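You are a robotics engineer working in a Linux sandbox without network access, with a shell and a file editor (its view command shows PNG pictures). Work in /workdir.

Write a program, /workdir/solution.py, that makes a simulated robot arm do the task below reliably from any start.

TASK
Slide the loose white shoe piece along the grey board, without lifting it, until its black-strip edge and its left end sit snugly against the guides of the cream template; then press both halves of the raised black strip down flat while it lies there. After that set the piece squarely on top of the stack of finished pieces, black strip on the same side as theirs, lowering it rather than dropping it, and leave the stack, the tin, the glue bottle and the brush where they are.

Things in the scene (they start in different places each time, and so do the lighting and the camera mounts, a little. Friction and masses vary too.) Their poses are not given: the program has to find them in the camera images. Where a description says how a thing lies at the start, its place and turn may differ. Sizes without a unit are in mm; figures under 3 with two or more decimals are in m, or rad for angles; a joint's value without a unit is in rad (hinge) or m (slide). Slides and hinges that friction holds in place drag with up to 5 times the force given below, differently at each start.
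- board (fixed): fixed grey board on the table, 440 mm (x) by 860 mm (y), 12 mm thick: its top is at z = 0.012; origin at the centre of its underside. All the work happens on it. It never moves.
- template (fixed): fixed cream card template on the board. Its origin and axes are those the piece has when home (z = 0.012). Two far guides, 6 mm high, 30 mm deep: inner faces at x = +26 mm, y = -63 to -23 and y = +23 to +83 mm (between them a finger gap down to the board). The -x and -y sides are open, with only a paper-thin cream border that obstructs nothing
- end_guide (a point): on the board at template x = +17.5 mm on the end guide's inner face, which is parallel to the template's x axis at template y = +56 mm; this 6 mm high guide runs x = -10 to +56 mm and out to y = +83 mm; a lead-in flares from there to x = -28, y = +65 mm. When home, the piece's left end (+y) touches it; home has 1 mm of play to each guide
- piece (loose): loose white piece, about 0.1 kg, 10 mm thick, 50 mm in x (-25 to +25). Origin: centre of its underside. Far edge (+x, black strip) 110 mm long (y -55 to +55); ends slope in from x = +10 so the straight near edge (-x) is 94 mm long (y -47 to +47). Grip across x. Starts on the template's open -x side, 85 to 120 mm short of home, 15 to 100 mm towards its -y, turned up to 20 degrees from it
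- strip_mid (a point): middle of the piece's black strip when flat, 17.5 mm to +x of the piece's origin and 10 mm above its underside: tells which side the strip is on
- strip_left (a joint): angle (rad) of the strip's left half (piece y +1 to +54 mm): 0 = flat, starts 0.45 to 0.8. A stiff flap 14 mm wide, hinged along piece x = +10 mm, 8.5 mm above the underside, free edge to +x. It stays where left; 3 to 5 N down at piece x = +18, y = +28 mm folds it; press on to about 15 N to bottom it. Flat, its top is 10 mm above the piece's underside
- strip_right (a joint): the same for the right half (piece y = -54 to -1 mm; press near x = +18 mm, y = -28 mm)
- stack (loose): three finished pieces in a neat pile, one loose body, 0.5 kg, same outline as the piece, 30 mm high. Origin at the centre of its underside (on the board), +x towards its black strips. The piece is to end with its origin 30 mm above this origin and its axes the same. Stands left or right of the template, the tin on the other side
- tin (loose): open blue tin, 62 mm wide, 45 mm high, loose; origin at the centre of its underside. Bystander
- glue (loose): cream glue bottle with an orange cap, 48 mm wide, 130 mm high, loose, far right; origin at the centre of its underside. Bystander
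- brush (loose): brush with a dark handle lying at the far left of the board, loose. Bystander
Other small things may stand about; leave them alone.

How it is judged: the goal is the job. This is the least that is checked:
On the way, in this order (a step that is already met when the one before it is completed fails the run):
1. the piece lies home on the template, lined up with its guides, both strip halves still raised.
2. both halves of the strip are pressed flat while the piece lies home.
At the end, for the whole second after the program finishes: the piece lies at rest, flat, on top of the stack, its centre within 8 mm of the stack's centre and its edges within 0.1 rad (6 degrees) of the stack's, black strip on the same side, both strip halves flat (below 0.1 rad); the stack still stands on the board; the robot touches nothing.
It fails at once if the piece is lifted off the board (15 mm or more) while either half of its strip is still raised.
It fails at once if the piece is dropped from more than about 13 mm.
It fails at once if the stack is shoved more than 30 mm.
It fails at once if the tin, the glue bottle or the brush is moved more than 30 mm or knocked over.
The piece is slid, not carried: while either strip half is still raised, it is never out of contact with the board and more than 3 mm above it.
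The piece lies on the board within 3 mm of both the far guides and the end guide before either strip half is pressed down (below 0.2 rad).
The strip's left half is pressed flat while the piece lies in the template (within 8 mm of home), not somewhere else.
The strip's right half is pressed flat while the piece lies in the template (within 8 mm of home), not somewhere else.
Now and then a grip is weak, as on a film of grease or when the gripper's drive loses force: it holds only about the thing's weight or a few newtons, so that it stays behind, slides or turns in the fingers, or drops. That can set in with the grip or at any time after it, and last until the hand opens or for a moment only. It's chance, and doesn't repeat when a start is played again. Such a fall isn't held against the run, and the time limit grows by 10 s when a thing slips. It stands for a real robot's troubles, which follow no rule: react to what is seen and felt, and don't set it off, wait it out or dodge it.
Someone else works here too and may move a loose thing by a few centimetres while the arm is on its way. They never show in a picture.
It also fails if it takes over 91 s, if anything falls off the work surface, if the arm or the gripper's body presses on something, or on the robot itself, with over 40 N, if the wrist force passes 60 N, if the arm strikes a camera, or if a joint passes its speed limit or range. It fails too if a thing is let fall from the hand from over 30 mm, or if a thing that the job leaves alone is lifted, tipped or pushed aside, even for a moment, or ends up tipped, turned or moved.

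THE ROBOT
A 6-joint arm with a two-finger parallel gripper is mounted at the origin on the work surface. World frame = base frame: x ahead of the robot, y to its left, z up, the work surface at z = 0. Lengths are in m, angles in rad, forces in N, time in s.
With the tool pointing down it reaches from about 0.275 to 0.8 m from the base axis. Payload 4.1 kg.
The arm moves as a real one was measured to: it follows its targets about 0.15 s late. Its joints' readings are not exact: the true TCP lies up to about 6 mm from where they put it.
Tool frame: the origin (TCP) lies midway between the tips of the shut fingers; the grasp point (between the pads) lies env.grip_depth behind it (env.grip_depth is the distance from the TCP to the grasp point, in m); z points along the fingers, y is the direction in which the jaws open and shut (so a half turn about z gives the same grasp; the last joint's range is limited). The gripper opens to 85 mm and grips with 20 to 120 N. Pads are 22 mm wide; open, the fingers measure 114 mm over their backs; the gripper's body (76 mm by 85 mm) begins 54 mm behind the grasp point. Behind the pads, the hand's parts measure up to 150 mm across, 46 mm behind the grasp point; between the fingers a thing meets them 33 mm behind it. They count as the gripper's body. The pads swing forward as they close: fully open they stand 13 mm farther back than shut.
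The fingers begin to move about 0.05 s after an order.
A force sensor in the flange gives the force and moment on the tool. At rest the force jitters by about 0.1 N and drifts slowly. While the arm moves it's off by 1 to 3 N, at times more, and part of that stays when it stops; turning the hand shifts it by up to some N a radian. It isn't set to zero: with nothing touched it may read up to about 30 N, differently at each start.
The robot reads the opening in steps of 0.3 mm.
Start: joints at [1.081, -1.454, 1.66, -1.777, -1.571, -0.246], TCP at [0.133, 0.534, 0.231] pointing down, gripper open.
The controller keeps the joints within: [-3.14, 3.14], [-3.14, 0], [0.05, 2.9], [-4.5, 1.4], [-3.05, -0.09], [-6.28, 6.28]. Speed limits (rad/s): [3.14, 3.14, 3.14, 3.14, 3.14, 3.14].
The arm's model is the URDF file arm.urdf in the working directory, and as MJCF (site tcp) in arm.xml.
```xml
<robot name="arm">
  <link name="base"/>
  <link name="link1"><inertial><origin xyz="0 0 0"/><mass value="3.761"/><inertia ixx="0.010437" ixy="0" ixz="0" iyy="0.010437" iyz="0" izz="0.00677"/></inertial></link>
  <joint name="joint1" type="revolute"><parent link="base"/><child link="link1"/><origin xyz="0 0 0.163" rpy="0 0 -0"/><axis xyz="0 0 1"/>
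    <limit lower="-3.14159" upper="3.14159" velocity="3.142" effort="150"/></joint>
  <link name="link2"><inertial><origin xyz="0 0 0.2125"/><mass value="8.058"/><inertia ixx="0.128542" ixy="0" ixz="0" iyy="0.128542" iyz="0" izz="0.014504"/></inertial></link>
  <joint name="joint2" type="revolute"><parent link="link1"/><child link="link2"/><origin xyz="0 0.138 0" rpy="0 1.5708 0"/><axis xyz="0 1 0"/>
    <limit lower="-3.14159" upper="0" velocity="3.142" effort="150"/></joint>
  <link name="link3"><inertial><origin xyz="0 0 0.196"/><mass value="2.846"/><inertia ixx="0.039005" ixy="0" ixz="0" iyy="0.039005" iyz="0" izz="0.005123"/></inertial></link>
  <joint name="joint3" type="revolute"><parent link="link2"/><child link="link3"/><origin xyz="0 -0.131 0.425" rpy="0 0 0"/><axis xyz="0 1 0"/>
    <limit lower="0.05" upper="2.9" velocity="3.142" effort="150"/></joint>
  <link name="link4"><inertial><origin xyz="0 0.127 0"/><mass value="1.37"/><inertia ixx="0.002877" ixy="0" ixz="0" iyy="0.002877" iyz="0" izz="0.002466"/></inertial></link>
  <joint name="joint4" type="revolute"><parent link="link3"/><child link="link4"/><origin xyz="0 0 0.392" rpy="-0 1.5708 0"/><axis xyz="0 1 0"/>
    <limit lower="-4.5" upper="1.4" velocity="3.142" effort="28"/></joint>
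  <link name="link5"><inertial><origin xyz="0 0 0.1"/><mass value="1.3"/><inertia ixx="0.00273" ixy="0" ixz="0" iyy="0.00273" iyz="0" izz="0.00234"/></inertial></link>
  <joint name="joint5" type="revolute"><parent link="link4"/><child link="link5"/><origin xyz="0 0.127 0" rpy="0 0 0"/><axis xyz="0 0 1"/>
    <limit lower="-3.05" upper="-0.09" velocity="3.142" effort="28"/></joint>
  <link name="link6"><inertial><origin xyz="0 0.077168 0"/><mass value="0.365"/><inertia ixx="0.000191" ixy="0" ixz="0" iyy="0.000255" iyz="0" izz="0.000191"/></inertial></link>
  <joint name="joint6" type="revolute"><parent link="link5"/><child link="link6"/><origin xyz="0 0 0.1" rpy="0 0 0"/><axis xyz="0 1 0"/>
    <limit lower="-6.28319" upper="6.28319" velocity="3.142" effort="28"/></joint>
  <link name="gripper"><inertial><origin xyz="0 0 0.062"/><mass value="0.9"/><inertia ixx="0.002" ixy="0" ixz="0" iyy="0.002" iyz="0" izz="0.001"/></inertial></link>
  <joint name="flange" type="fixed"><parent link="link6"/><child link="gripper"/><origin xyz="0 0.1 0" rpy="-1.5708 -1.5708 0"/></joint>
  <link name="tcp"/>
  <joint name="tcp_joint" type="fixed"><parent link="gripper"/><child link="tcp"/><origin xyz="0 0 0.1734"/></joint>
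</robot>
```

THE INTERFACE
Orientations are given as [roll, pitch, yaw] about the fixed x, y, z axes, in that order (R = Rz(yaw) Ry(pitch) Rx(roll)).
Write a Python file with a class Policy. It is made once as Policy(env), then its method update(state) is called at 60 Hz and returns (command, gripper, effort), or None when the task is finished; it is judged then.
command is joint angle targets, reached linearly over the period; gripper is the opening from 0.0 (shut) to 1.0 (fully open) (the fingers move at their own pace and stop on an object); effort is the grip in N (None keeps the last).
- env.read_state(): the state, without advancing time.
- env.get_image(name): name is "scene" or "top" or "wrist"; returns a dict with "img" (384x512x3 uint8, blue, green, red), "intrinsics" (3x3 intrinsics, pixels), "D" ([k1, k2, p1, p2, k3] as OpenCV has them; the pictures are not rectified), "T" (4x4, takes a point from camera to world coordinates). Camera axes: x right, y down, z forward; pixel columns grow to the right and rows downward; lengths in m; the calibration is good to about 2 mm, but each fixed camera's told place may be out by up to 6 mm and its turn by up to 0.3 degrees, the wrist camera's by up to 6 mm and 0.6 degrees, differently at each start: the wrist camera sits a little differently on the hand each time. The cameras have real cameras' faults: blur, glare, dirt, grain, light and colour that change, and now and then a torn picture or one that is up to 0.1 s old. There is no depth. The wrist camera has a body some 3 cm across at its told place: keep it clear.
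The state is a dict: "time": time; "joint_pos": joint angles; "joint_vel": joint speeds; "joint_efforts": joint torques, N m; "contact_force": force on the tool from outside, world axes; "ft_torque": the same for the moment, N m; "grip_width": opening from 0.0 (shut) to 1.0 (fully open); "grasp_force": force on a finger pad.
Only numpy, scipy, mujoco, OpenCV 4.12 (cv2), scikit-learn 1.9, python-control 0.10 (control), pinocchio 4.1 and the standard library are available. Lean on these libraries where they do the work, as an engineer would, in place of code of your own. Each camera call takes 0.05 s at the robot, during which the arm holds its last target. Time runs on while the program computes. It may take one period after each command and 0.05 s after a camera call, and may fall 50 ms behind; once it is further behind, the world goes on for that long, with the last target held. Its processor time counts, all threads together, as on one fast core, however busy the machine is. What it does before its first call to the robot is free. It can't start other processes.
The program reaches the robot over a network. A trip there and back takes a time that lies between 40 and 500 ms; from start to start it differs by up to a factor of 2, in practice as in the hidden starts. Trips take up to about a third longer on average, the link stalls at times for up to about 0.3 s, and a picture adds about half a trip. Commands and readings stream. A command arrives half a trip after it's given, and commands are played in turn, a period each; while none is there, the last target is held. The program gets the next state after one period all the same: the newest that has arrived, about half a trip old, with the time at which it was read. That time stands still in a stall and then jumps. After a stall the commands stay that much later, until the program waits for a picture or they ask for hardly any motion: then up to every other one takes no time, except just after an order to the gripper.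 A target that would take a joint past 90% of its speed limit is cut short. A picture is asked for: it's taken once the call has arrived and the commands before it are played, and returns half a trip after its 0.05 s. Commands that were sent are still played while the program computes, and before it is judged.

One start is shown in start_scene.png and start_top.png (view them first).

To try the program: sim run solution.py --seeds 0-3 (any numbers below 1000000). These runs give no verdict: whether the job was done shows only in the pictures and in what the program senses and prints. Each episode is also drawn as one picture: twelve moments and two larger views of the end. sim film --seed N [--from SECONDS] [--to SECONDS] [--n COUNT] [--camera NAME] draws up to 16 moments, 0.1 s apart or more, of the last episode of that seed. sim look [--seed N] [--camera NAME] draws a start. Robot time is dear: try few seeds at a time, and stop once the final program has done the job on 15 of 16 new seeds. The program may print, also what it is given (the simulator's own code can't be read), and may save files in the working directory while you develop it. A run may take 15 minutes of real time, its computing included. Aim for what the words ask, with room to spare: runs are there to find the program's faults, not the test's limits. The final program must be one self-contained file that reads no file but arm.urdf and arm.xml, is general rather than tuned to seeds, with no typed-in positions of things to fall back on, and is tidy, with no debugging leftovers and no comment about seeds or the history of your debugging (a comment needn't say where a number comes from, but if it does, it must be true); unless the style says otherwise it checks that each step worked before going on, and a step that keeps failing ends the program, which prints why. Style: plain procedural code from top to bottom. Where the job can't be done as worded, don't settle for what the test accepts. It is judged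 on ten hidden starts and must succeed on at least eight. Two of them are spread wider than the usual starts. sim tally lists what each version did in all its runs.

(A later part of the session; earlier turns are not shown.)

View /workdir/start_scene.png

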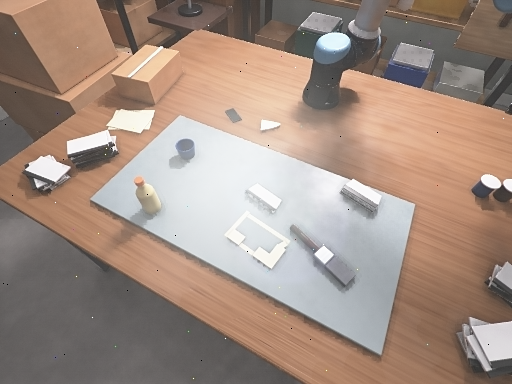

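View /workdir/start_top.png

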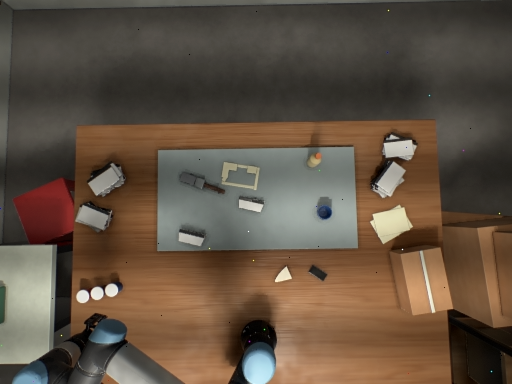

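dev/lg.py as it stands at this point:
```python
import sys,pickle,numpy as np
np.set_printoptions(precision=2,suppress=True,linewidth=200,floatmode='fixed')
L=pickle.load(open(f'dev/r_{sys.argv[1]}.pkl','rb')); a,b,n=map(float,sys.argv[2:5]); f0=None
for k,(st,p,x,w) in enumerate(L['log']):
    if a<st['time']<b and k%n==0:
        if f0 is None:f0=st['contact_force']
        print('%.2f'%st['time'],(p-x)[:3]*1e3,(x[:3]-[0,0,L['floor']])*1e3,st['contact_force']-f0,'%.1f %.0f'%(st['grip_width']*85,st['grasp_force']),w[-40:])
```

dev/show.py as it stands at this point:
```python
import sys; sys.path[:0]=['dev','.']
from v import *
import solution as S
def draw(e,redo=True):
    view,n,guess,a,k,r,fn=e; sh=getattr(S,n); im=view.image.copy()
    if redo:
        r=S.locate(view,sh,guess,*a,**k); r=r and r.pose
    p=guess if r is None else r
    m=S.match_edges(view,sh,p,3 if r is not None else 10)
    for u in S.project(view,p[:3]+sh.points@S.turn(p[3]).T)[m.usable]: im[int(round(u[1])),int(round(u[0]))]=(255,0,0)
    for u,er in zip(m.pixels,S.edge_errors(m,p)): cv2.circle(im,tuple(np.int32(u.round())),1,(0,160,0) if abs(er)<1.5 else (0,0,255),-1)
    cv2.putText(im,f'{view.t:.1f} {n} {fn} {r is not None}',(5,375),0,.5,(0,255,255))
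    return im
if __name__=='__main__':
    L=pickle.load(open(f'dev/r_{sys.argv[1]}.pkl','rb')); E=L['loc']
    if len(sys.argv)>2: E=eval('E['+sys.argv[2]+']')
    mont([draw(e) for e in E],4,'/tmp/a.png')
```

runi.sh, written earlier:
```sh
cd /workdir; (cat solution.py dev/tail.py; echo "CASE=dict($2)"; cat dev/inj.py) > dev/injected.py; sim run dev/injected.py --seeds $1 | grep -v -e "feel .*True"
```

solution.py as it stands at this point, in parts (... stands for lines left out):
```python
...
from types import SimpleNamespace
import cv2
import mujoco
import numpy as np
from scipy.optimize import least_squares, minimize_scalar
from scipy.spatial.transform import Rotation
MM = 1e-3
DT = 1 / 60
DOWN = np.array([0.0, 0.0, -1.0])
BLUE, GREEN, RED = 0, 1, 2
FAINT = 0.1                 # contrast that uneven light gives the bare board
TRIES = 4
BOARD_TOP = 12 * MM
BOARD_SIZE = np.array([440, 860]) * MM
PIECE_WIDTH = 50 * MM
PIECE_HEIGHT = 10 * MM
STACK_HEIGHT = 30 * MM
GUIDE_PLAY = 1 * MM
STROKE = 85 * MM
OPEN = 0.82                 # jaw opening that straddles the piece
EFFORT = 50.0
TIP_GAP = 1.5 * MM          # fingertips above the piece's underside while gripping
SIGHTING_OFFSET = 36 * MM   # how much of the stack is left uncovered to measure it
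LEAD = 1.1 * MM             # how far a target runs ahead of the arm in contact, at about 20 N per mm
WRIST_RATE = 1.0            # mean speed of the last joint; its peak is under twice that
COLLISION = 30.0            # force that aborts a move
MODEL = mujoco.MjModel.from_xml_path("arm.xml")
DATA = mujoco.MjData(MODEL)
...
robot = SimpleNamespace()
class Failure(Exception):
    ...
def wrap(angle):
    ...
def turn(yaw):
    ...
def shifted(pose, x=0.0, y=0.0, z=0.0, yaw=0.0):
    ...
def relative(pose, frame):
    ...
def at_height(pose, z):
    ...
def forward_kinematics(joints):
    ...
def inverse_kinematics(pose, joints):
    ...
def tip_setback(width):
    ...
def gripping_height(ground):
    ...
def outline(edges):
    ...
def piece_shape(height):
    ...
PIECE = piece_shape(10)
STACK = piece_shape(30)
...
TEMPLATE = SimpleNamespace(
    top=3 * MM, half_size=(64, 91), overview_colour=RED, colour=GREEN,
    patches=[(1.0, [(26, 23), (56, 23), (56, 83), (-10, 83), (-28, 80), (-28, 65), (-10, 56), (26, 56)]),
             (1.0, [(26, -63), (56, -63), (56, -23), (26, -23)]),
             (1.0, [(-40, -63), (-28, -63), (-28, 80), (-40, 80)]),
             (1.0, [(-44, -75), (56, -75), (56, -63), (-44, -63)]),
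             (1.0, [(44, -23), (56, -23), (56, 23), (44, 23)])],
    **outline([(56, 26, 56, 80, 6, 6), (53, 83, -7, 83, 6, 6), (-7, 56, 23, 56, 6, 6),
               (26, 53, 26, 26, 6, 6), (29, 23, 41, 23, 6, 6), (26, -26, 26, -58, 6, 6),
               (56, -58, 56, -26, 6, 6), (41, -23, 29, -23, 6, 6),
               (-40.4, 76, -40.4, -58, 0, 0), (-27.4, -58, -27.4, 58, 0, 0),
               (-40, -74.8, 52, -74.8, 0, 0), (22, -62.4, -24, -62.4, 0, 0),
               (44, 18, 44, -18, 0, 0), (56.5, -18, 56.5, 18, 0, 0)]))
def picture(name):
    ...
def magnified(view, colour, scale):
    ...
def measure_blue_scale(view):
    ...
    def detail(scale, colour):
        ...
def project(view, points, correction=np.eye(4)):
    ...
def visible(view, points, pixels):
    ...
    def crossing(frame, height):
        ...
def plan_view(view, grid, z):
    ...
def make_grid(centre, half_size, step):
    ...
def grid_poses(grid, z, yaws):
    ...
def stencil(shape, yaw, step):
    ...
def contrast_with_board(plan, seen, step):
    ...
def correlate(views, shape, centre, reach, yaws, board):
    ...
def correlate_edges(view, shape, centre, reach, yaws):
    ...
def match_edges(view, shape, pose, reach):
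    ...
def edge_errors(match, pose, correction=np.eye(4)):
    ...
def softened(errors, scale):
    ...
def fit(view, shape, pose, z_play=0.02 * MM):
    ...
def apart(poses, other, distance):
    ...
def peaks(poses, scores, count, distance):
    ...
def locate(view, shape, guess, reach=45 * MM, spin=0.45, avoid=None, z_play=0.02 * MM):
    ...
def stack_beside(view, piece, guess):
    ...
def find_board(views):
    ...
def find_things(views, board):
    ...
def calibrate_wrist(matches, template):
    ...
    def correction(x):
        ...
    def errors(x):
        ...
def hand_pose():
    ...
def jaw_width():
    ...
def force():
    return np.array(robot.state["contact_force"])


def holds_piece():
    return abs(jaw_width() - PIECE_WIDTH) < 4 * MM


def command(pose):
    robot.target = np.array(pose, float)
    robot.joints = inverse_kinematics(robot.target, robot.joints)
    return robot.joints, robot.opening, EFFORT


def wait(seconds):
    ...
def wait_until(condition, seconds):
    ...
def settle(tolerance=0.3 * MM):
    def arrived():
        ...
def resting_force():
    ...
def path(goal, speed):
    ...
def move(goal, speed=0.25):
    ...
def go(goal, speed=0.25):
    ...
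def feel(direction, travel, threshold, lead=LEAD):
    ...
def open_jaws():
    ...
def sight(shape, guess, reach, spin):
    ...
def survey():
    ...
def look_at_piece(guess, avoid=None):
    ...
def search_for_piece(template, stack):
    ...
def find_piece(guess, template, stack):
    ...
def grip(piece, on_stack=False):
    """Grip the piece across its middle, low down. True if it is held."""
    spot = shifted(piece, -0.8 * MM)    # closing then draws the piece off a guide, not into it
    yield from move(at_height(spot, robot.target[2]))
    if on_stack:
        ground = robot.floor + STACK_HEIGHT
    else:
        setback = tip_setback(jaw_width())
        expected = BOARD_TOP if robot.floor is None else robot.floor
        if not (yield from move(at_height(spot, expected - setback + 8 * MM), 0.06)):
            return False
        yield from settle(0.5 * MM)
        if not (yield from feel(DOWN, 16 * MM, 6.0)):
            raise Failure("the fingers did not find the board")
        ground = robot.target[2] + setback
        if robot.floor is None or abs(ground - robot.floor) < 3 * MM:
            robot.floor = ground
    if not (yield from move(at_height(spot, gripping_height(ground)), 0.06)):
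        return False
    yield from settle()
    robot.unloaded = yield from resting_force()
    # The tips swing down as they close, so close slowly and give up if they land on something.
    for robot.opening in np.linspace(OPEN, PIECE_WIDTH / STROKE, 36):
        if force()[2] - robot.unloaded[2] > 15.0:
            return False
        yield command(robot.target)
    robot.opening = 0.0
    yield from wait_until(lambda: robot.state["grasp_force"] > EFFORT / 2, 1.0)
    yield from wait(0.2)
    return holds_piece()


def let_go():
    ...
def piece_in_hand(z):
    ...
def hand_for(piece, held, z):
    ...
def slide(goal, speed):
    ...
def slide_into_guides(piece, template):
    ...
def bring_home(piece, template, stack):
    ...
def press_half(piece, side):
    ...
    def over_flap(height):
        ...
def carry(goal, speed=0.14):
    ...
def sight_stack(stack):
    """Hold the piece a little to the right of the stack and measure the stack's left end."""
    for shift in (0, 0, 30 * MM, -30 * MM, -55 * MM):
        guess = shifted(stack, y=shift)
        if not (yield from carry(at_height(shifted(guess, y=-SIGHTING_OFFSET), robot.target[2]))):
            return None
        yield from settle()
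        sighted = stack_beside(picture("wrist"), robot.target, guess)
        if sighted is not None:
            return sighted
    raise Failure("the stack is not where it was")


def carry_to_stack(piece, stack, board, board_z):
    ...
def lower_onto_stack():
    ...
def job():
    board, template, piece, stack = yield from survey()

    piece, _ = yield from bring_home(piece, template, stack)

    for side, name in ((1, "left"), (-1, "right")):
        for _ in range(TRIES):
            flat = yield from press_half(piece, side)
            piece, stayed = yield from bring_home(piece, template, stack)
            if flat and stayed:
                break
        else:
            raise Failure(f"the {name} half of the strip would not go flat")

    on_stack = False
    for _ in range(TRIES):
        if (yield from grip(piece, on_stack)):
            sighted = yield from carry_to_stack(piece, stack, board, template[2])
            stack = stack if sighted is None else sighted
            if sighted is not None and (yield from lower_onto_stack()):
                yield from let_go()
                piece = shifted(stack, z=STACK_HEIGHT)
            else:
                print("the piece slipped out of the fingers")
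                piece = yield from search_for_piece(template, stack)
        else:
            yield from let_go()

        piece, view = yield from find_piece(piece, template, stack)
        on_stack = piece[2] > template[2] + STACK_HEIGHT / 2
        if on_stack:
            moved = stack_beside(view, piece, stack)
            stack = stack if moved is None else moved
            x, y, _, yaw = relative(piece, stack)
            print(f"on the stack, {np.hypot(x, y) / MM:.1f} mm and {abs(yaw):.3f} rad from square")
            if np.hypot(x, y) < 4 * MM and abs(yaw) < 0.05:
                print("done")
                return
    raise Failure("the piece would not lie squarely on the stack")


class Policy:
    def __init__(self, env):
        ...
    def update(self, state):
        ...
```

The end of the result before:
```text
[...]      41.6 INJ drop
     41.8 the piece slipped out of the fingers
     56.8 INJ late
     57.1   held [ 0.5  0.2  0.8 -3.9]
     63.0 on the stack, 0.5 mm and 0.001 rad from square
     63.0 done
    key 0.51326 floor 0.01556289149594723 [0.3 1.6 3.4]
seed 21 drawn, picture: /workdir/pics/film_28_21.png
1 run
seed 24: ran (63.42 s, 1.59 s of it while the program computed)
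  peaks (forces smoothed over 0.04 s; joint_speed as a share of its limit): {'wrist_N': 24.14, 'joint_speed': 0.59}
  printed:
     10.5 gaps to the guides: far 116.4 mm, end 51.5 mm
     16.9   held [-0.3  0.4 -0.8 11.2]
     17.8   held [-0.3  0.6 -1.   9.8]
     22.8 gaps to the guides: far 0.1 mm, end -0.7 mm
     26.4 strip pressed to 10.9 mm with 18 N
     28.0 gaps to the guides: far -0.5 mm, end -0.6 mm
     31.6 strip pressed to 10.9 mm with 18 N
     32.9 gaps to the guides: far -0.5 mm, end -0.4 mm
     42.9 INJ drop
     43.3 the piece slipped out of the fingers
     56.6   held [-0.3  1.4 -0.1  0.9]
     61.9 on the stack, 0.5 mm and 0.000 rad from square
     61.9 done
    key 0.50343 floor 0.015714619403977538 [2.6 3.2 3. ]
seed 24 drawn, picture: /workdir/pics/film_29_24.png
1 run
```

```bash
cd /workdir; python dev/lg.py 0.51257 45.5 49 6; python dev/show.py 0.51257 -14:-2; python - <<'E'
s=open('solution.py').read()
def rep(a,b):
    global s
    assert s.count(a)==1,a
    s=s.replace(a,b)
rep('''        piece, view = yield from find_piece(piece, template, stack)
        on_stack''','''        piece, _ = yield from find_piece(piece, template, stack)
        on_stack''')
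rep('''            moved = stack_beside(view, piece, stack)
''','''            yield from go(shifted(piece, 0, -35 * MM, 0.115))    # high enough to see all round the piece
            moved = stack_beside(picture("wrist"), piece, stack)
''')
open('solution.py','w').write(s)
E
```

View /tmp/a.png

```text
45.53 [-0.01 -0.00 -1.10] [583.96 111.89  -5.98] [0.00 0.00 0.00] 69.7 0 grip/feel/feel
45.64 [ 0.01 -0.01 -1.07] [583.94 111.89  -6.42] [ 0.30 -0.47 -0.07] 69.7 0 grip/feel/feel
45.73 [-0.00 -0.00 -1.10] [583.96 111.89  -6.70] [ 0.12 -0.55  0.10] 69.7 0 grip/feel/feel
45.81 [-0.00 -0.00 -1.10] [583.96 111.89  -7.03] [ 0.51 -0.11  0.47] 69.7 0 grip/feel/feel
45.93 [-0.04 -0.01 -1.10] [583.99 111.89  -7.44] [-1.63 -0.31  3.35] 69.7 2 grip/feel/feel
46.03 [-0.11 -0.00  0.35] [584.06 111.89  -7.54] [-4.25 -0.17  7.82] 69.7 4 grip/move
46.13 [-0.18 -0.01  2.92] [584.14 111.90  -7.66] [-6.85 -0.66 12.61] 69.7 6 grip/move
46.24 [-0.04 -0.00  5.46] [583.99 111.89  -7.44] [-1.65 -0.49  3.03] 69.7 1 grip/move
46.33 [ 0.03 -0.00  5.21] [583.92 111.89  -6.63] [ 0.47 -0.33 -0.83] 69.7 0 grip/settle/wait_until
46.43 [0.02 0.00 2.96] [583.93 111.88  -4.38] [-0.18 -1.09 -0.79] 69.7 0 grip/settle/wait_until
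46.54 [-0.05 -0.01  0.88] [584.00 111.89  -2.31] [ 0.04 -0.04 -1.26] 69.7 0 grip/settle/wait_until
46.64 [-0.04 -0.00  0.22] [583.99 111.89  -1.65] [-0.01  0.06 -1.66] 69.7 0 grip/resting_force
46.74 [-0.02 -0.00  0.05] [583.97 111.89  -1.48] [ 0.43 -0.42 -1.89] 69.7 0 grip
46.84 [-0.01 -0.00  0.01] [583.96 111.89  -1.44] [ 0.16 -0.44 -1.44] 69.7 0 grip
46.92 [-0.01 -0.00 -0.00] [583.96 111.89  -1.42] [ 0.08 -0.44 -1.53] 68.7 0 grip
47.03 [ 0.00 -0.00  0.00] [583.95 111.89  -1.43] [ 0.14 -0.35 -1.64] 66.2 0 grip
47.13 [-0.00 -0.00 -0.01] [583.96 111.89  -1.42] [ 0.27 -0.35 -1.70] 63.0 0 grip
47.23 [ 0.00 -0.00 -0.00] [583.95 111.89  -1.42] [ 0.16 -0.52 -1.66] 59.5 0 grip
47.33 [0.00 0.00 0.01] [583.95 111.88  -1.43] [ 0.30 -0.55 -1.66] 56.5 0 grip/wait_until
47.43 [-0.01  0.01  0.00] [583.96 111.88  -1.43] [ 0.11 -0.49 -1.62] 52.7 0 grip/wait_until
47.52 [0.12 0.03 0.02] [583.83 111.86  -1.44] [-13.60  -2.32  11.61] 49.7 7 grip/wait_until
47.63 [ 0.34  0.06 -0.32] [583.62 111.83  -1.11] [-10.15  -1.93  11.30] 48.2 50 grip/wait
47.73 [ 0.37  0.08 -0.09] [583.59 111.81  -1.33] [-6.21 -1.90  3.82] 48.0 53 grip/wait
47.83 [ 0.14 -0.22  2.03] [583.60 111.83  -1.59] [-3.06 -1.51 -0.21] 49.5 10 carry_to_stack/carry
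47.92 [-0.87 -1.57 10.99] [583.61 111.83  -1.62] [-2.98 -1.52 -0.29] 49.5 9 carry_to_stack/carry
48.03 [-2.42 -3.65 24.94] [583.55 111.76  -1.38] [-1.36 -0.89 -1.90] 49.5 8 carry_to_stack/carry
48.13 [-3.66 -5.20 34.72] [583.32 111.34   1.86] [ 0.49 -0.62 -3.33] 49.5 6 carry_to_stack/carry
48.23 [-3.50 -4.91 32.74] [582.50 110.17   9.72] [ 0.68 -0.62 -1.58] 45.0 0 search_for_piece/move
48.33 [-2.29 -3.04 24.06] [581.29 108.30  22.20] [ 1.12 -0.80 -0.45] 29.5 0 search_for_piece/move
48.44 [-1.06 -1.07 26.20] [580.06 106.33  35.41] [ 1.02  0.15 -0.38] 24.7 0 search_for_piece/move
48.54 [-0.38 -0.31 46.67] [579.38 105.57  41.36] [ 1.54 -0.47 -1.18] 39.5 0 search_for_piece/move
48.63 [ 0.08 -0.09 70.68] [578.92 105.35  48.15] [ 0.57 -0.17 -3.09] 52.5 0 search_for_piece/move
48.72 [ 0.14 -0.01 84.62] [578.86 105.27  60.64] [-0.05 -0.60 -2.40] 53.5 0 search_for_piece/move
48.83 [-0.26  0.02 71.85] [579.26 105.24  88.76] [ 0.09  0.32 -0.36] 53.5 0 search_for_piece/move
48.94 [-0.67  0.02 44.99] [579.67 105.23 119.42] [ 0.24 -0.59 -0.09] 53.5 0 search_for_piece/move
```

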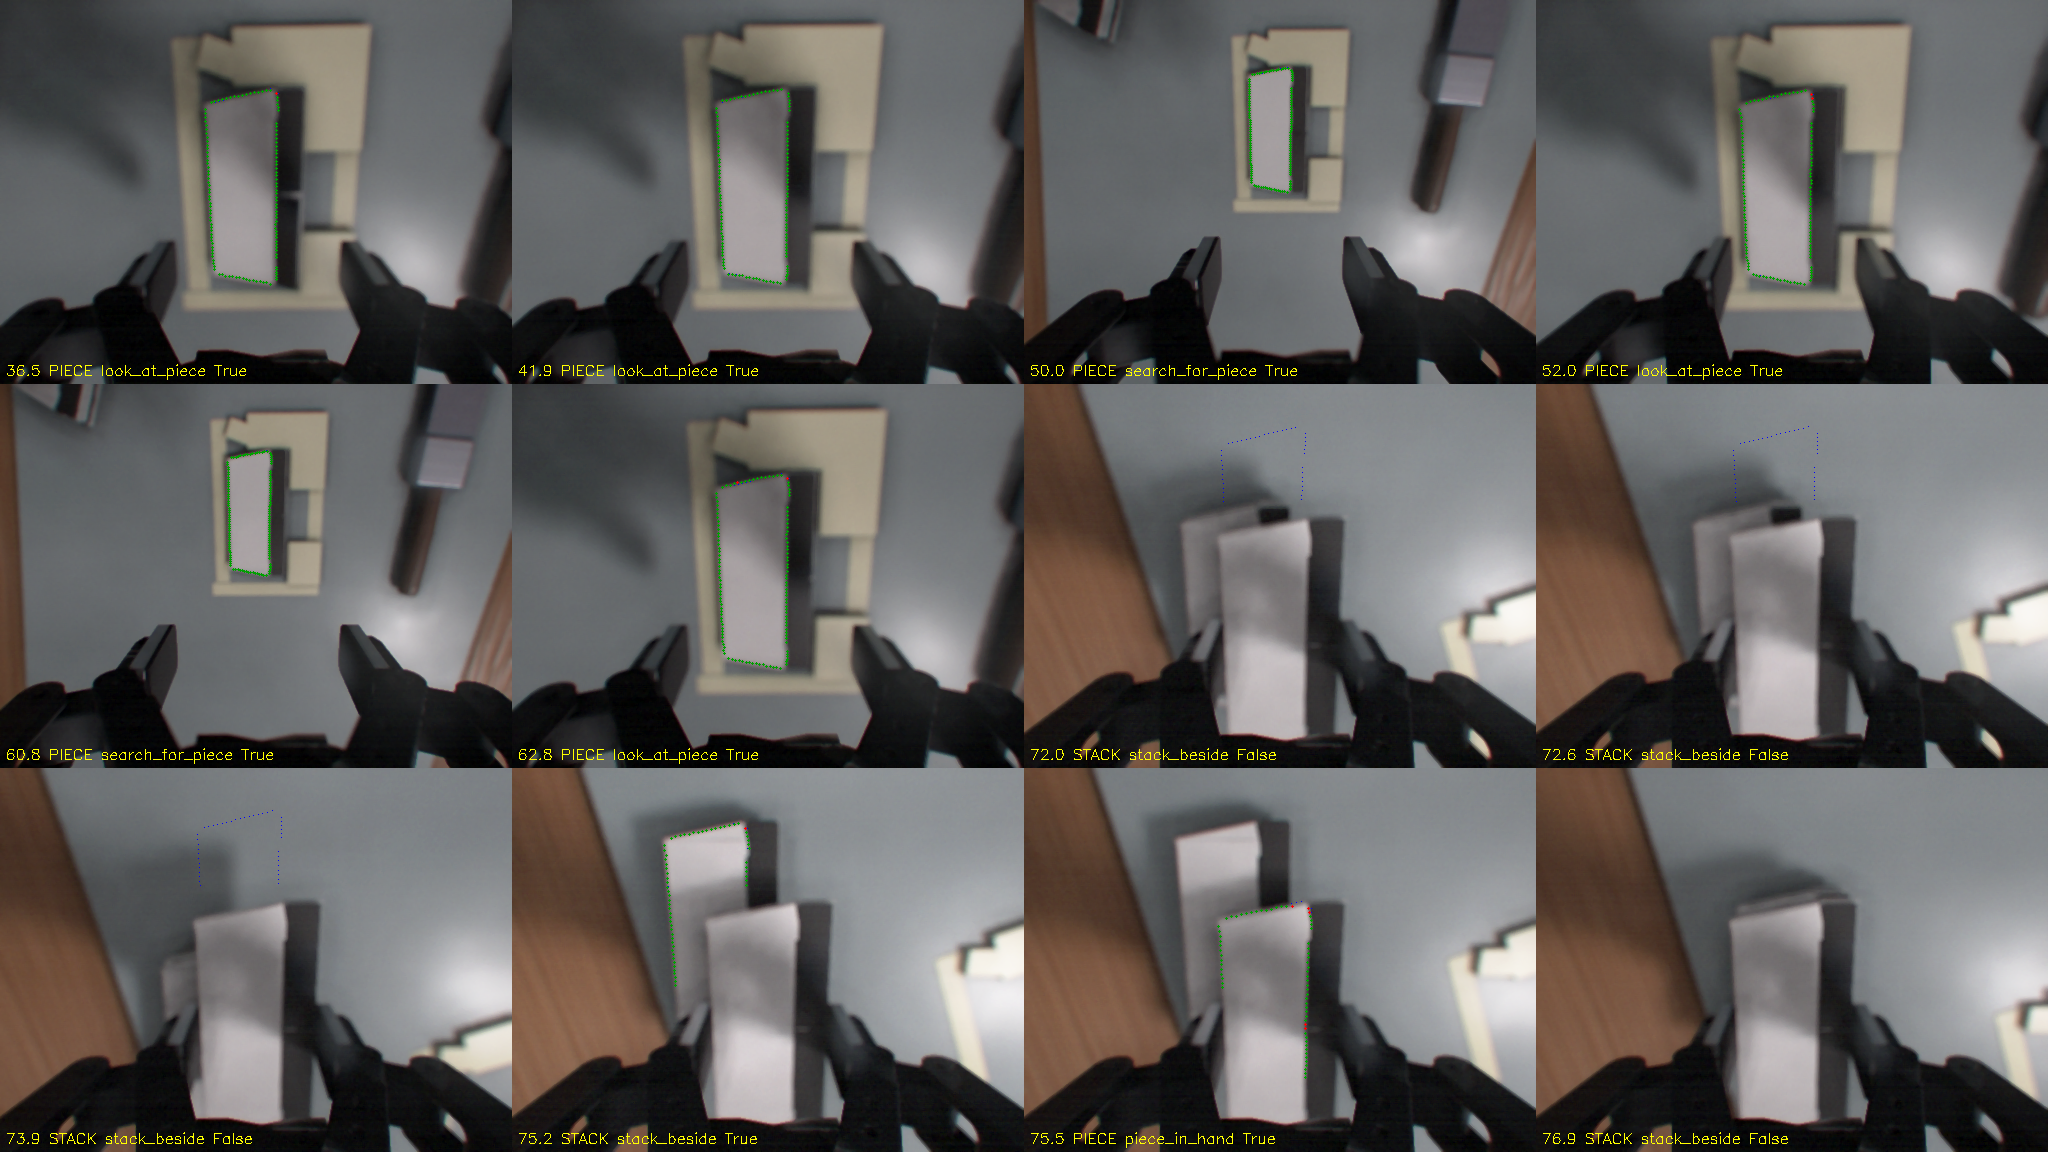

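```bash
cd /workdir; python - <<'E'
s=open('solution.py').read()
def rep(a,b):
    global s
    assert s.count(a)==1,a
    s=s.replace(a,b)
rep('''    yield from wait_until(lambda: robot.state["grasp_force"] > EFFORT / 2, 1.0)
    yield from wait(0.2)
    return holds_piece()
''','''    yield from wait_until(grips_firmly, 1.0)
    yield from wait(0.2)
    return grips_firmly()
''')
rep('''def command(''','''def grips_firmly():
    return holds_piece() and robot.state["grasp_force"] > EFFORT / 2


def command(''')
rep("low down. True if it is held.","low down. True if it is held firmly.")
rep("(0, 0, 30 * MM, -30 * MM, -55 * MM)","(0, 0, -30 * MM, 30 * MM, -55 * MM)")
open('solution.py','w').write(s)
E
sed -n '/^# -* motion/,$p' solution.py; awk 'length>120' solution.py; sh dev/runi.sh 21 "late=(0,0.03)"
```

```text
# ---------------------------------------------------------------- motion

def hand_pose():
    position, axes = forward_kinematics(robot.state["joint_pos"])
    return np.r_[position, np.arctan2(axes[1, 1], axes[0, 1])]


def jaw_width():
    return robot.state["grip_width"] * STROKE


def force():
    return np.array(robot.state["contact_force"])


def holds_piece():
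    return abs(jaw_width() - PIECE_WIDTH) < 4 * MM


def grips_firmly():
    return holds_piece() and robot.state["grasp_force"] > EFFORT / 2


def command(pose):
    robot.target = np.array(pose, float)
    robot.joints = inverse_kinematics(robot.target, robot.joints)
    return robot.joints, robot.opening, EFFORT


def wait(seconds):
    for _ in range(round(seconds / DT)):
        yield command(robot.target)


def wait_until(condition, seconds):
    for _ in range(round(seconds / DT)):
        if condition():
            return True
        yield command(robot.target)
    return False


def settle(tolerance=0.3 * MM):
    def arrived():
        error = relative(hand_pose(), robot.target)
        return np.linalg.norm(error[:3]) < tolerance and abs(error[3]) < 10 * tolerance
    yield from wait_until(arrived, 1.2)


def resting_force():
    readings = []
    for _ in range(6):
        yield command(robot.target)
        readings.append(force())
    return np.mean(readings, axis=0)


def path(goal, speed):
    """Poses along a smooth straight move from the last target, at this mean speed."""
    start = robot.target.copy()
    change = goal - start
    swing = np.arctan2(goal[1], goal[0]) - np.arctan2(start[1], start[0])
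    seconds = max(0.25 + np.linalg.norm(change[:3]) / speed, abs(change[3] - swing) / WRIST_RATE)
    for u in np.linspace(0, 1, int(seconds / DT) + 1)[1:]:
        yield start + change * u**3 * (10 - 15 * u + 6 * u * u)


def move(goal, speed=0.25):
    """Move in a straight line. On a collision, back off upwards and return False."""
    zero = force()
    for pose in path(goal, speed):
        if np.linalg.norm(force() - zero) > COLLISION:
            robot.target[:3] = hand_pose()[:3] - 3 * MM * DOWN
            yield from wait(0.4)
            return False
        yield command(pose)
    return True


def go(goal, speed=0.25):
    """Move through free space and come to rest."""
    if not (yield from move(goal, speed)):
        raise Failure("the hand ran into something")
    yield from settle()


def feel(direction, travel, threshold, lead=LEAD):
    """Creep along a direction until something pushes back, and stop there. True if it did.

    The target stays within `lead` of the arm, which bounds the force however late the readings are.
    """
    zero = yield from resting_force()
    start, advance, touched = robot.target.copy(), 0.0, False
    for _ in range(round((1.5 + travel / (2 * MM)) / DT)):
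        gone = (hand_pose() - start)[:3] @ direction
        touched = (zero - force()) @ direction > threshold
        if touched or gone > travel:
            break
        advance = min(advance + 5 * MM * DT, gone + lead)
        yield command(start + np.r_[direction * advance, 0])
    robot.target = start + np.r_[direction * gone, 0]
    return touched


def open_jaws():
    robot.opening = OPEN
    yield from wait_until(lambda: jaw_width() > (OPEN - 0.03) * STROKE, 1.5)


# ---------------------------------------------------------------- steps of the job

def sight(shape, guess, reach, spin):
    """Locate a thing with the wrist camera before it is calibrated, allowing for one bad picture."""
    return (locate(picture("wrist"), shape, guess, reach, spin, z_play=5 * MM)
            or locate(picture("wrist"), shape, guess, reach, spin, z_play=5 * MM))


def survey():
    """Find the things and calibrate the wrist camera. Returns board, template, piece and stack."""
    robot.opening = OPEN
    views = [picture("top"), picture("scene")]
    board = find_board(views)
    yield from go(shifted(board, -15 * MM, 0, 0.31, -np.pi / 2), 0.4)
    robot.blue_scale = measure_blue_scale(picture("wrist"))
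    for _ in range(TRIES):
        things = find_things(views + [picture("wrist")], board)
        if things:
            break
        views = [picture("top"), picture("scene")]
    else:
        raise Failure("template, piece and stack are not all visible")
    template, piece, stacks = things
    sightings = [sight(TEMPLATE, template, 25 * MM, 0.15)]

    for guess in stacks:
        yield from go(shifted(guess, 0, -30 * MM, 0.16))
        stack = sight(STACK, guess, 45 * MM, 0.45)
        if stack:
            break
    else:
        raise Failure("the stack is not visible")

    for x, z in ((-90 * MM, 0.16), (0, 0.07)):
        yield from go(shifted(template, x, 0, z))
        sightings.append(sight(TEMPLATE, template, 25 * MM, 0.15))
    matches = [sighting.match for sighting in sightings if sighting]
    if len(matches) < 2:
        raise Failure("the wrist camera cannot make out the template")
    template = calibrate_wrist(matches, template)
    return board, template, at_height(piece, template[2]), at_height(stack.pose, template[2])


def look_at_piece(guess, avoid=None):
    """Look closely at the piece with the hand empty. Returns its pose, or None, and the picture."""
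    robot.opening = OPEN
    for _ in range(TRIES):
        yield from go(shifted(guess, 0, -18 * MM, 42 * MM))
        view = picture("wrist")
        result = locate(view, PIECE, guess, avoid=avoid)
        if result:
            moved = np.linalg.norm(result.pose[:2] - guess[:2])
            guess = result.pose
            if moved < 15 * MM:
                return guess, view
    return None, view


def search_for_piece(template, stack):
    """Look around from higher up for a piece that is not where it was. Returns its rough pose."""
    robot.opening = OPEN
    spot = at_height(hand_pose(), template[2])
    spot[3] = robot.target[3]
    yield from move(at_height(robot.target, 0.18))
    for shift in (-35 * MM, -110 * MM, 40 * MM):
        yield from go(shifted(at_height(spot, 0.18), 0, shift))
        view = picture("wrist")
        for support, avoid in ((0, stack), (STACK_HEIGHT, None)):
            result = locate(view, PIECE, shifted(spot, z=support), 0.12, np.pi, avoid, z_play=5 * MM)
            if result and abs(result.pose[2] - spot[2] - support) < (5 if support else 10) * MM:
                piece = at_height(result.pose, spot[2] + support)
                piece[3] = wrap(piece[3])
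                return piece
    raise Failure("the piece is lost or does not lie face up")


def find_piece(guess, template, stack):
    """The piece's exact pose, and the picture that shows it."""
    on_board = guess[2] < template[2] + STACK_HEIGHT / 2
    piece, view = yield from look_at_piece(guess, stack if on_board else None)
    if piece is None:
        piece, view = yield from look_at_piece((yield from search_for_piece(template, stack)))
    if piece is None:
        raise Failure("the wrist camera cannot make out the piece")
    return piece, view


def grip(piece, on_stack=False):
    """Grip the piece across its middle, low down. True if it is held firmly."""
    spot = shifted(piece, -0.8 * MM)    # closing then draws the piece off a guide, not into it
    yield from move(at_height(spot, robot.target[2]))
    if on_stack:
        ground = robot.floor + STACK_HEIGHT
    else:
        setback = tip_setback(jaw_width())
        expected = BOARD_TOP if robot.floor is None else robot.floor
        if not (yield from move(at_height(spot, expected - setback + 8 * MM), 0.06)):
            return False
        yield from settle(0.5 * MM)
        if not (yield from feel(DOWN, 16 * MM, 6.0)):
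            raise Failure("the fingers did not find the board")
        ground = robot.target[2] + setback
        if robot.floor is None or abs(ground - robot.floor) < 3 * MM:
            robot.floor = ground
    if not (yield from move(at_height(spot, gripping_height(ground)), 0.06)):
        return False
    yield from settle()
    robot.unloaded = yield from resting_force()
    # The tips swing down as they close, so close slowly and give up if they land on something.
    for robot.opening in np.linspace(OPEN, PIECE_WIDTH / STROKE, 36):
        if force()[2] - robot.unloaded[2] > 15.0:
            return False
        yield command(robot.target)
    robot.opening = 0.0
    yield from wait_until(grips_firmly, 1.0)
    yield from wait(0.2)
    return grips_firmly()


def let_go():
    yield from open_jaws()
    yield from move(shifted(robot.target, z=35 * MM))


def piece_in_hand(z):
    """Where the held piece sits relative to the hand, its underside being at z, or None."""
    for _ in range(2):
        view = picture("wrist")
        result = holds_piece() and locate(view, PIECE, at_height(view.hand, z), 20 * MM, 0.075)
        if result:
            return relative(result.pose, view.hand)
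    return None


def hand_for(piece, held, z):
    """The hand's pose at height z that puts the piece, held like this, at the given pose."""
    return at_height(shifted(shifted(piece, yaw=-held[3]), -held[0], -held[1]), z)


def slide(goal, speed):
    """Slide the held piece, leaning lightly on it so that it stays on the board."""
    level = z = robot.target[2]
    for pose in path(goal, speed):
        load = force() - robot.unloaded
        if np.linalg.norm(load) > COLLISION or not holds_piece():
            robot.target[:2] = hand_pose()[:2]
            return False
        z = np.clip(z + (load[2] - 3.0) * 0.07 * MM * DT, level - 0.8 * MM, level + 1.5 * MM)
        yield command(at_height(pose, z))
    yield from settle(1.3 * MM)
    return holds_piece()


def slide_into_guides(piece, template):
    """Slide the gripped piece up to the guides and against them. Returns where it should now be."""
    short = 3 * MM
    x, y = relative(piece, template)[:2]
    # The far finger only fits its gap on a straight run in, so line up outside first.
    stops = [shifted(template, -30 * MM, -short)] if x < -30 * MM or y < -8 * MM else []
    if x < -30 * MM and y > -short:
        stops.insert(0, shifted(template, x, -short))
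    held = relative(piece, robot.target) * [0, 1, 0, 0]
    for stop in stops + [shifted(template, -short, -short)]:
        if not (yield from slide(hand_for(stop, held, robot.target[2]), 0.07)):
            return robot.target
        held = piece_in_hand(template[2])
        if held is None or abs(held[1]) > 6 * MM or abs(held[3]) > 0.05:
            print("the piece slipped while sliding")
            return robot.target if held is None else shifted(robot.target, *held)
    yield from slide(hand_for(shifted(template, -0.4 * MM, -0.4 * MM), held, robot.target[2]), 0.07)
    yield from wait(0.2)
    for axis, lead in zip(turn(template[3]).T, (LEAD, 2 * LEAD)):    # the arm is softer sideways
        yield from feel(axis, 4 * MM, 7.0, lead)
        robot.target[:3] -= 0.2 * MM * axis
        yield from wait(0.35)
    return template


def bring_home(piece, template, stack):
    """Slide the piece until the camera shows it snug against the guides.

    Returns its pose, and whether it was there already.
    """
    for attempt in range(TRIES + 1):
        piece, view = yield from find_piece(at_height(piece, template[2]), template, stack)
        seen = fit(view, TEMPLATE, template)
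        x, y, _, yaw = relative(piece, seen.pose if seen else template)
        far_gap, end_gap = GUIDE_PLAY - x + 55 * MM * abs(yaw), GUIDE_PLAY - y
        print(f"gaps to the guides: far {far_gap / MM:.1f} mm, end {end_gap / MM:.1f} mm")
        if max(abs(far_gap), abs(end_gap)) < 1.8 * MM:
            return piece, attempt == 0
        if attempt < TRIES:
            if (yield from grip(piece)):
                piece = yield from slide_into_guides(piece, template)
            yield from let_go()
    raise Failure("the piece would not seat against the guides")


def press_half(piece, side):
    """Fold one half of the strip (side +1 left, -1 right) with the shut fingers. True if flat."""
    def over_flap(height):
        # Follow the arc of the flap's free edge, so that friction does not drag the piece back.
        rise = np.clip(height - 8.5 * MM, 0, 11.5 * MM)
        x = 6.5 * MM + np.sqrt((14.1 * MM)**2 - rise**2)
        return at_height(shifted(piece, x, side * 28 * MM), robot.floor + height)

    robot.opening = 0.0
    height = 23 * MM
    yield from move(at_height(over_flap(height), robot.floor + 32 * MM))
    yield from wait_until(lambda: jaw_width() < 2 * MM, 1.5)
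    yield from go(over_flap(height))
    zero = yield from resting_force()
    firm, flat, lead, enough = [], False, 0.8 * MM, 15.0
    for _ in range(round(6.0 / DT)):
        now, reached, load = robot.state["time"], hand_pose()[2] - robot.floor, force()[2] - zero[2]
        if reached > PIECE_HEIGHT + 2.5 * MM:
            enough = np.clip(load + 7.0, 15.0, 26.0)
        elif load < enough + 2.0:
            lead = min(lead + 0.4 * MM * DT, 2 * LEAD)
        # Bottomed: at the piece's own height, not giving way to clearly more than it took to fold.
        firm = firm + [(now, reached)] if load > enough else []
        stalled = any(now - then > 0.3 and above - reached < 0.1 * MM for then, above in firm)
        flat = stalled and abs(reached - PIECE_HEIGHT) < 2 * MM
        if flat or load > 35.0:
            break
        height = max(height - 9 * MM * DT, min(reached - lead, PIECE_HEIGHT + 0.5 * MM))
        yield command(over_flap(height))
    print(f"strip pressed to {reached / MM:.1f} mm with {load:.0f} N")
    for pose in path(shifted(robot.target, z=22 * MM), 0.1):
        yield command(pose)
    return flat


def carry(goal, speed=0.14):
    """Move with the piece in the hand. False as soon as it is gone."""
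    for pose in path(goal, speed):
        if not holds_piece():
            return False
        yield command(pose)
    return holds_piece()


def sight_stack(stack):
    """Hold the piece a little to the right of the stack and measure the stack's left end."""
    for shift in (0, 0, -30 * MM, 30 * MM, -55 * MM):
        guess = shifted(stack, y=shift)
        if not (yield from carry(at_height(shifted(guess, y=-SIGHTING_OFFSET), robot.target[2]))):
            return None
        yield from settle()
        sighted = stack_beside(picture("wrist"), robot.target, guess)
        if sighted is not None:
            return sighted
    raise Failure("the stack is not where it was")


def carry_to_stack(piece, stack, board, board_z):
    """Lift the gripped piece and hold it just above the stack. Returns the stack's pose, or None if it fell."""
    cruise = gripping_height(robot.floor + STACK_HEIGHT) + 15 * MM
    stops = [at_height(shifted(robot.target, -6 * MM, -6 * MM), cruise)]
    if apart(piece, stack, 0.1):
        # Cross on the near half of the board, clear of the tall bottle that stands on the far half.
        lane = min(piece[0], stack[0], board[0] - 40 * MM)
        stops += [np.array([lane, y, cruise, stack[3]]) for y in (piece[1], stack[1] - SIGHTING_OFFSET)]
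    for stop in stops:
        if not (yield from carry(stop)):
            return None
    for _ in range(TRIES):
        stack = yield from sight_stack(stack)
        if stack is None:
            return None
        held = piece_in_hand(board_z + STACK_HEIGHT + 15 * MM)
        # If the camera cannot tell, take it that the piece sits as gripped; the last look checks that.
        above = hand_for(stack, np.zeros(4) if held is None else held, cruise)
        if not ((yield from carry(above, 0.1)) and (yield from carry(shifted(above, z=-7 * MM)))):
            return None
        yield from settle()
        moved = stack_beside(picture("wrist"), robot.target, stack)
        if moved is None or not apart(moved, stack, 6 * MM):
            return stack
        stack = moved
        yield from carry(above)
    raise Failure("the stack keeps moving")


def lower_onto_stack():
    """Lower the piece until it bears on the stack. True if the fingers still have it."""
    resting = gripping_height(robot.floor + STACK_HEIGHT)
    yield from feel(DOWN, 11 * MM, 5.0)
    if robot.target[2] > resting + 2 * MM:
        # A piece that hangs askew touches early; a firmer push levels it.
        yield from feel(DOWN, robot.target[2] - resting, 14.0)
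    yield from wait(0.3)
    return holds_piece()


def job():
    board, template, piece, stack = yield from survey()

    piece, _ = yield from bring_home(piece, template, stack)

    for side, name in ((1, "left"), (-1, "right")):
        for _ in range(TRIES):
            flat = yield from press_half(piece, side)
            piece, stayed = yield from bring_home(piece, template, stack)
            if flat and stayed:
                break
        else:
            raise Failure(f"the {name} half of the strip would not go flat")

    on_stack = False
    for _ in range(TRIES):
        if (yield from grip(piece, on_stack)):
            sighted = yield from carry_to_stack(piece, stack, board, template[2])
            stack = stack if sighted is None else sighted
            if sighted is not None and (yield from lower_onto_stack()):
                yield from let_go()
                piece = shifted(stack, z=STACK_HEIGHT)
            else:
                print("the piece slipped out of the fingers")
                piece = yield from search_for_piece(template, stack)
        else:
            yield from let_go()

        piece, _ = yield from find_piece(piece, template, stack)
        on_stack = piece[2] > template[2] + STACK_HEIGHT / 2
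        if on_stack:
            yield from go(shifted(piece, 0, -35 * MM, 0.115))    # high enough to see all round the piece
            moved = stack_beside(picture("wrist"), piece, stack)
            stack = stack if moved is None else moved
            x, y, _, yaw = relative(piece, stack)
            print(f"on the stack, {np.hypot(x, y) / MM:.1f} mm and {abs(yaw):.3f} rad from square")
            if np.hypot(x, y) < 4 * MM and abs(yaw) < 0.05:
                print("done")
                return
    raise Failure("the piece would not lie squarely on the stack")


class Policy:
    def __init__(self, env):
        robot.env, robot.state = env, env.read_state()
        robot.joints, robot.target = np.array(robot.state["joint_pos"]), hand_pose()
        robot.opening, robot.mount, robot.blue_scale, robot.floor = 1.0, np.eye(4), 1.0, None
        self.steps = job()

    def update(self, state):
        robot.state = state
        try:
            return next(self.steps, None)
        except Failure as reason:
            print(f"stopped: {reason}")
            return None
seed 21: ran (77.33 s, 2.17 s of it while the program computed)
  peaks (forces smoothed over 0.04 s; joint_speed as a share of its limit): {'wrist_N': 25.92, 'joint_speed': 0.58}
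  printed:
     12.3 gaps to the guides: far 113.6 mm, end 17.2 mm
     19.1   held [ 0.4 -0.3  0.7  1.8]
     20.3   held [ 0.4 -0.1  0.4  0.2]
     24.9 gaps to the guides: far 0.2 mm, end -0.4 mm
     28.5 strip pressed to 10.9 mm with 20 N
     30.0 gaps to the guides: far -0.1 mm, end -0.4 mm
     33.7 strip pressed to 10.8 mm with 20 N
     35.1 gaps to the guides: far 0.0 mm, end -0.4 mm
     46.2 INJ late
     46.5   held [ 0.5 -0.   0.9 -3.7]
     53.5 on the stack, 29.4 mm and 0.037 rad from square
     57.9 the piece slipped out of the fingers
     63.3 on the stack, 27.8 mm and 0.037 rad from square
     69.1   held [0.5 0.4 0.9 1.3]
     75.8 on the stack, 0.3 mm and 0.001 rad from square
     75.8 done
    key 0.51326 floor 0.015524141202078713 [0.3 1.6 3.4]
seed 21 drawn, picture: /workdir/pics/film_30_21.png
1 run
```

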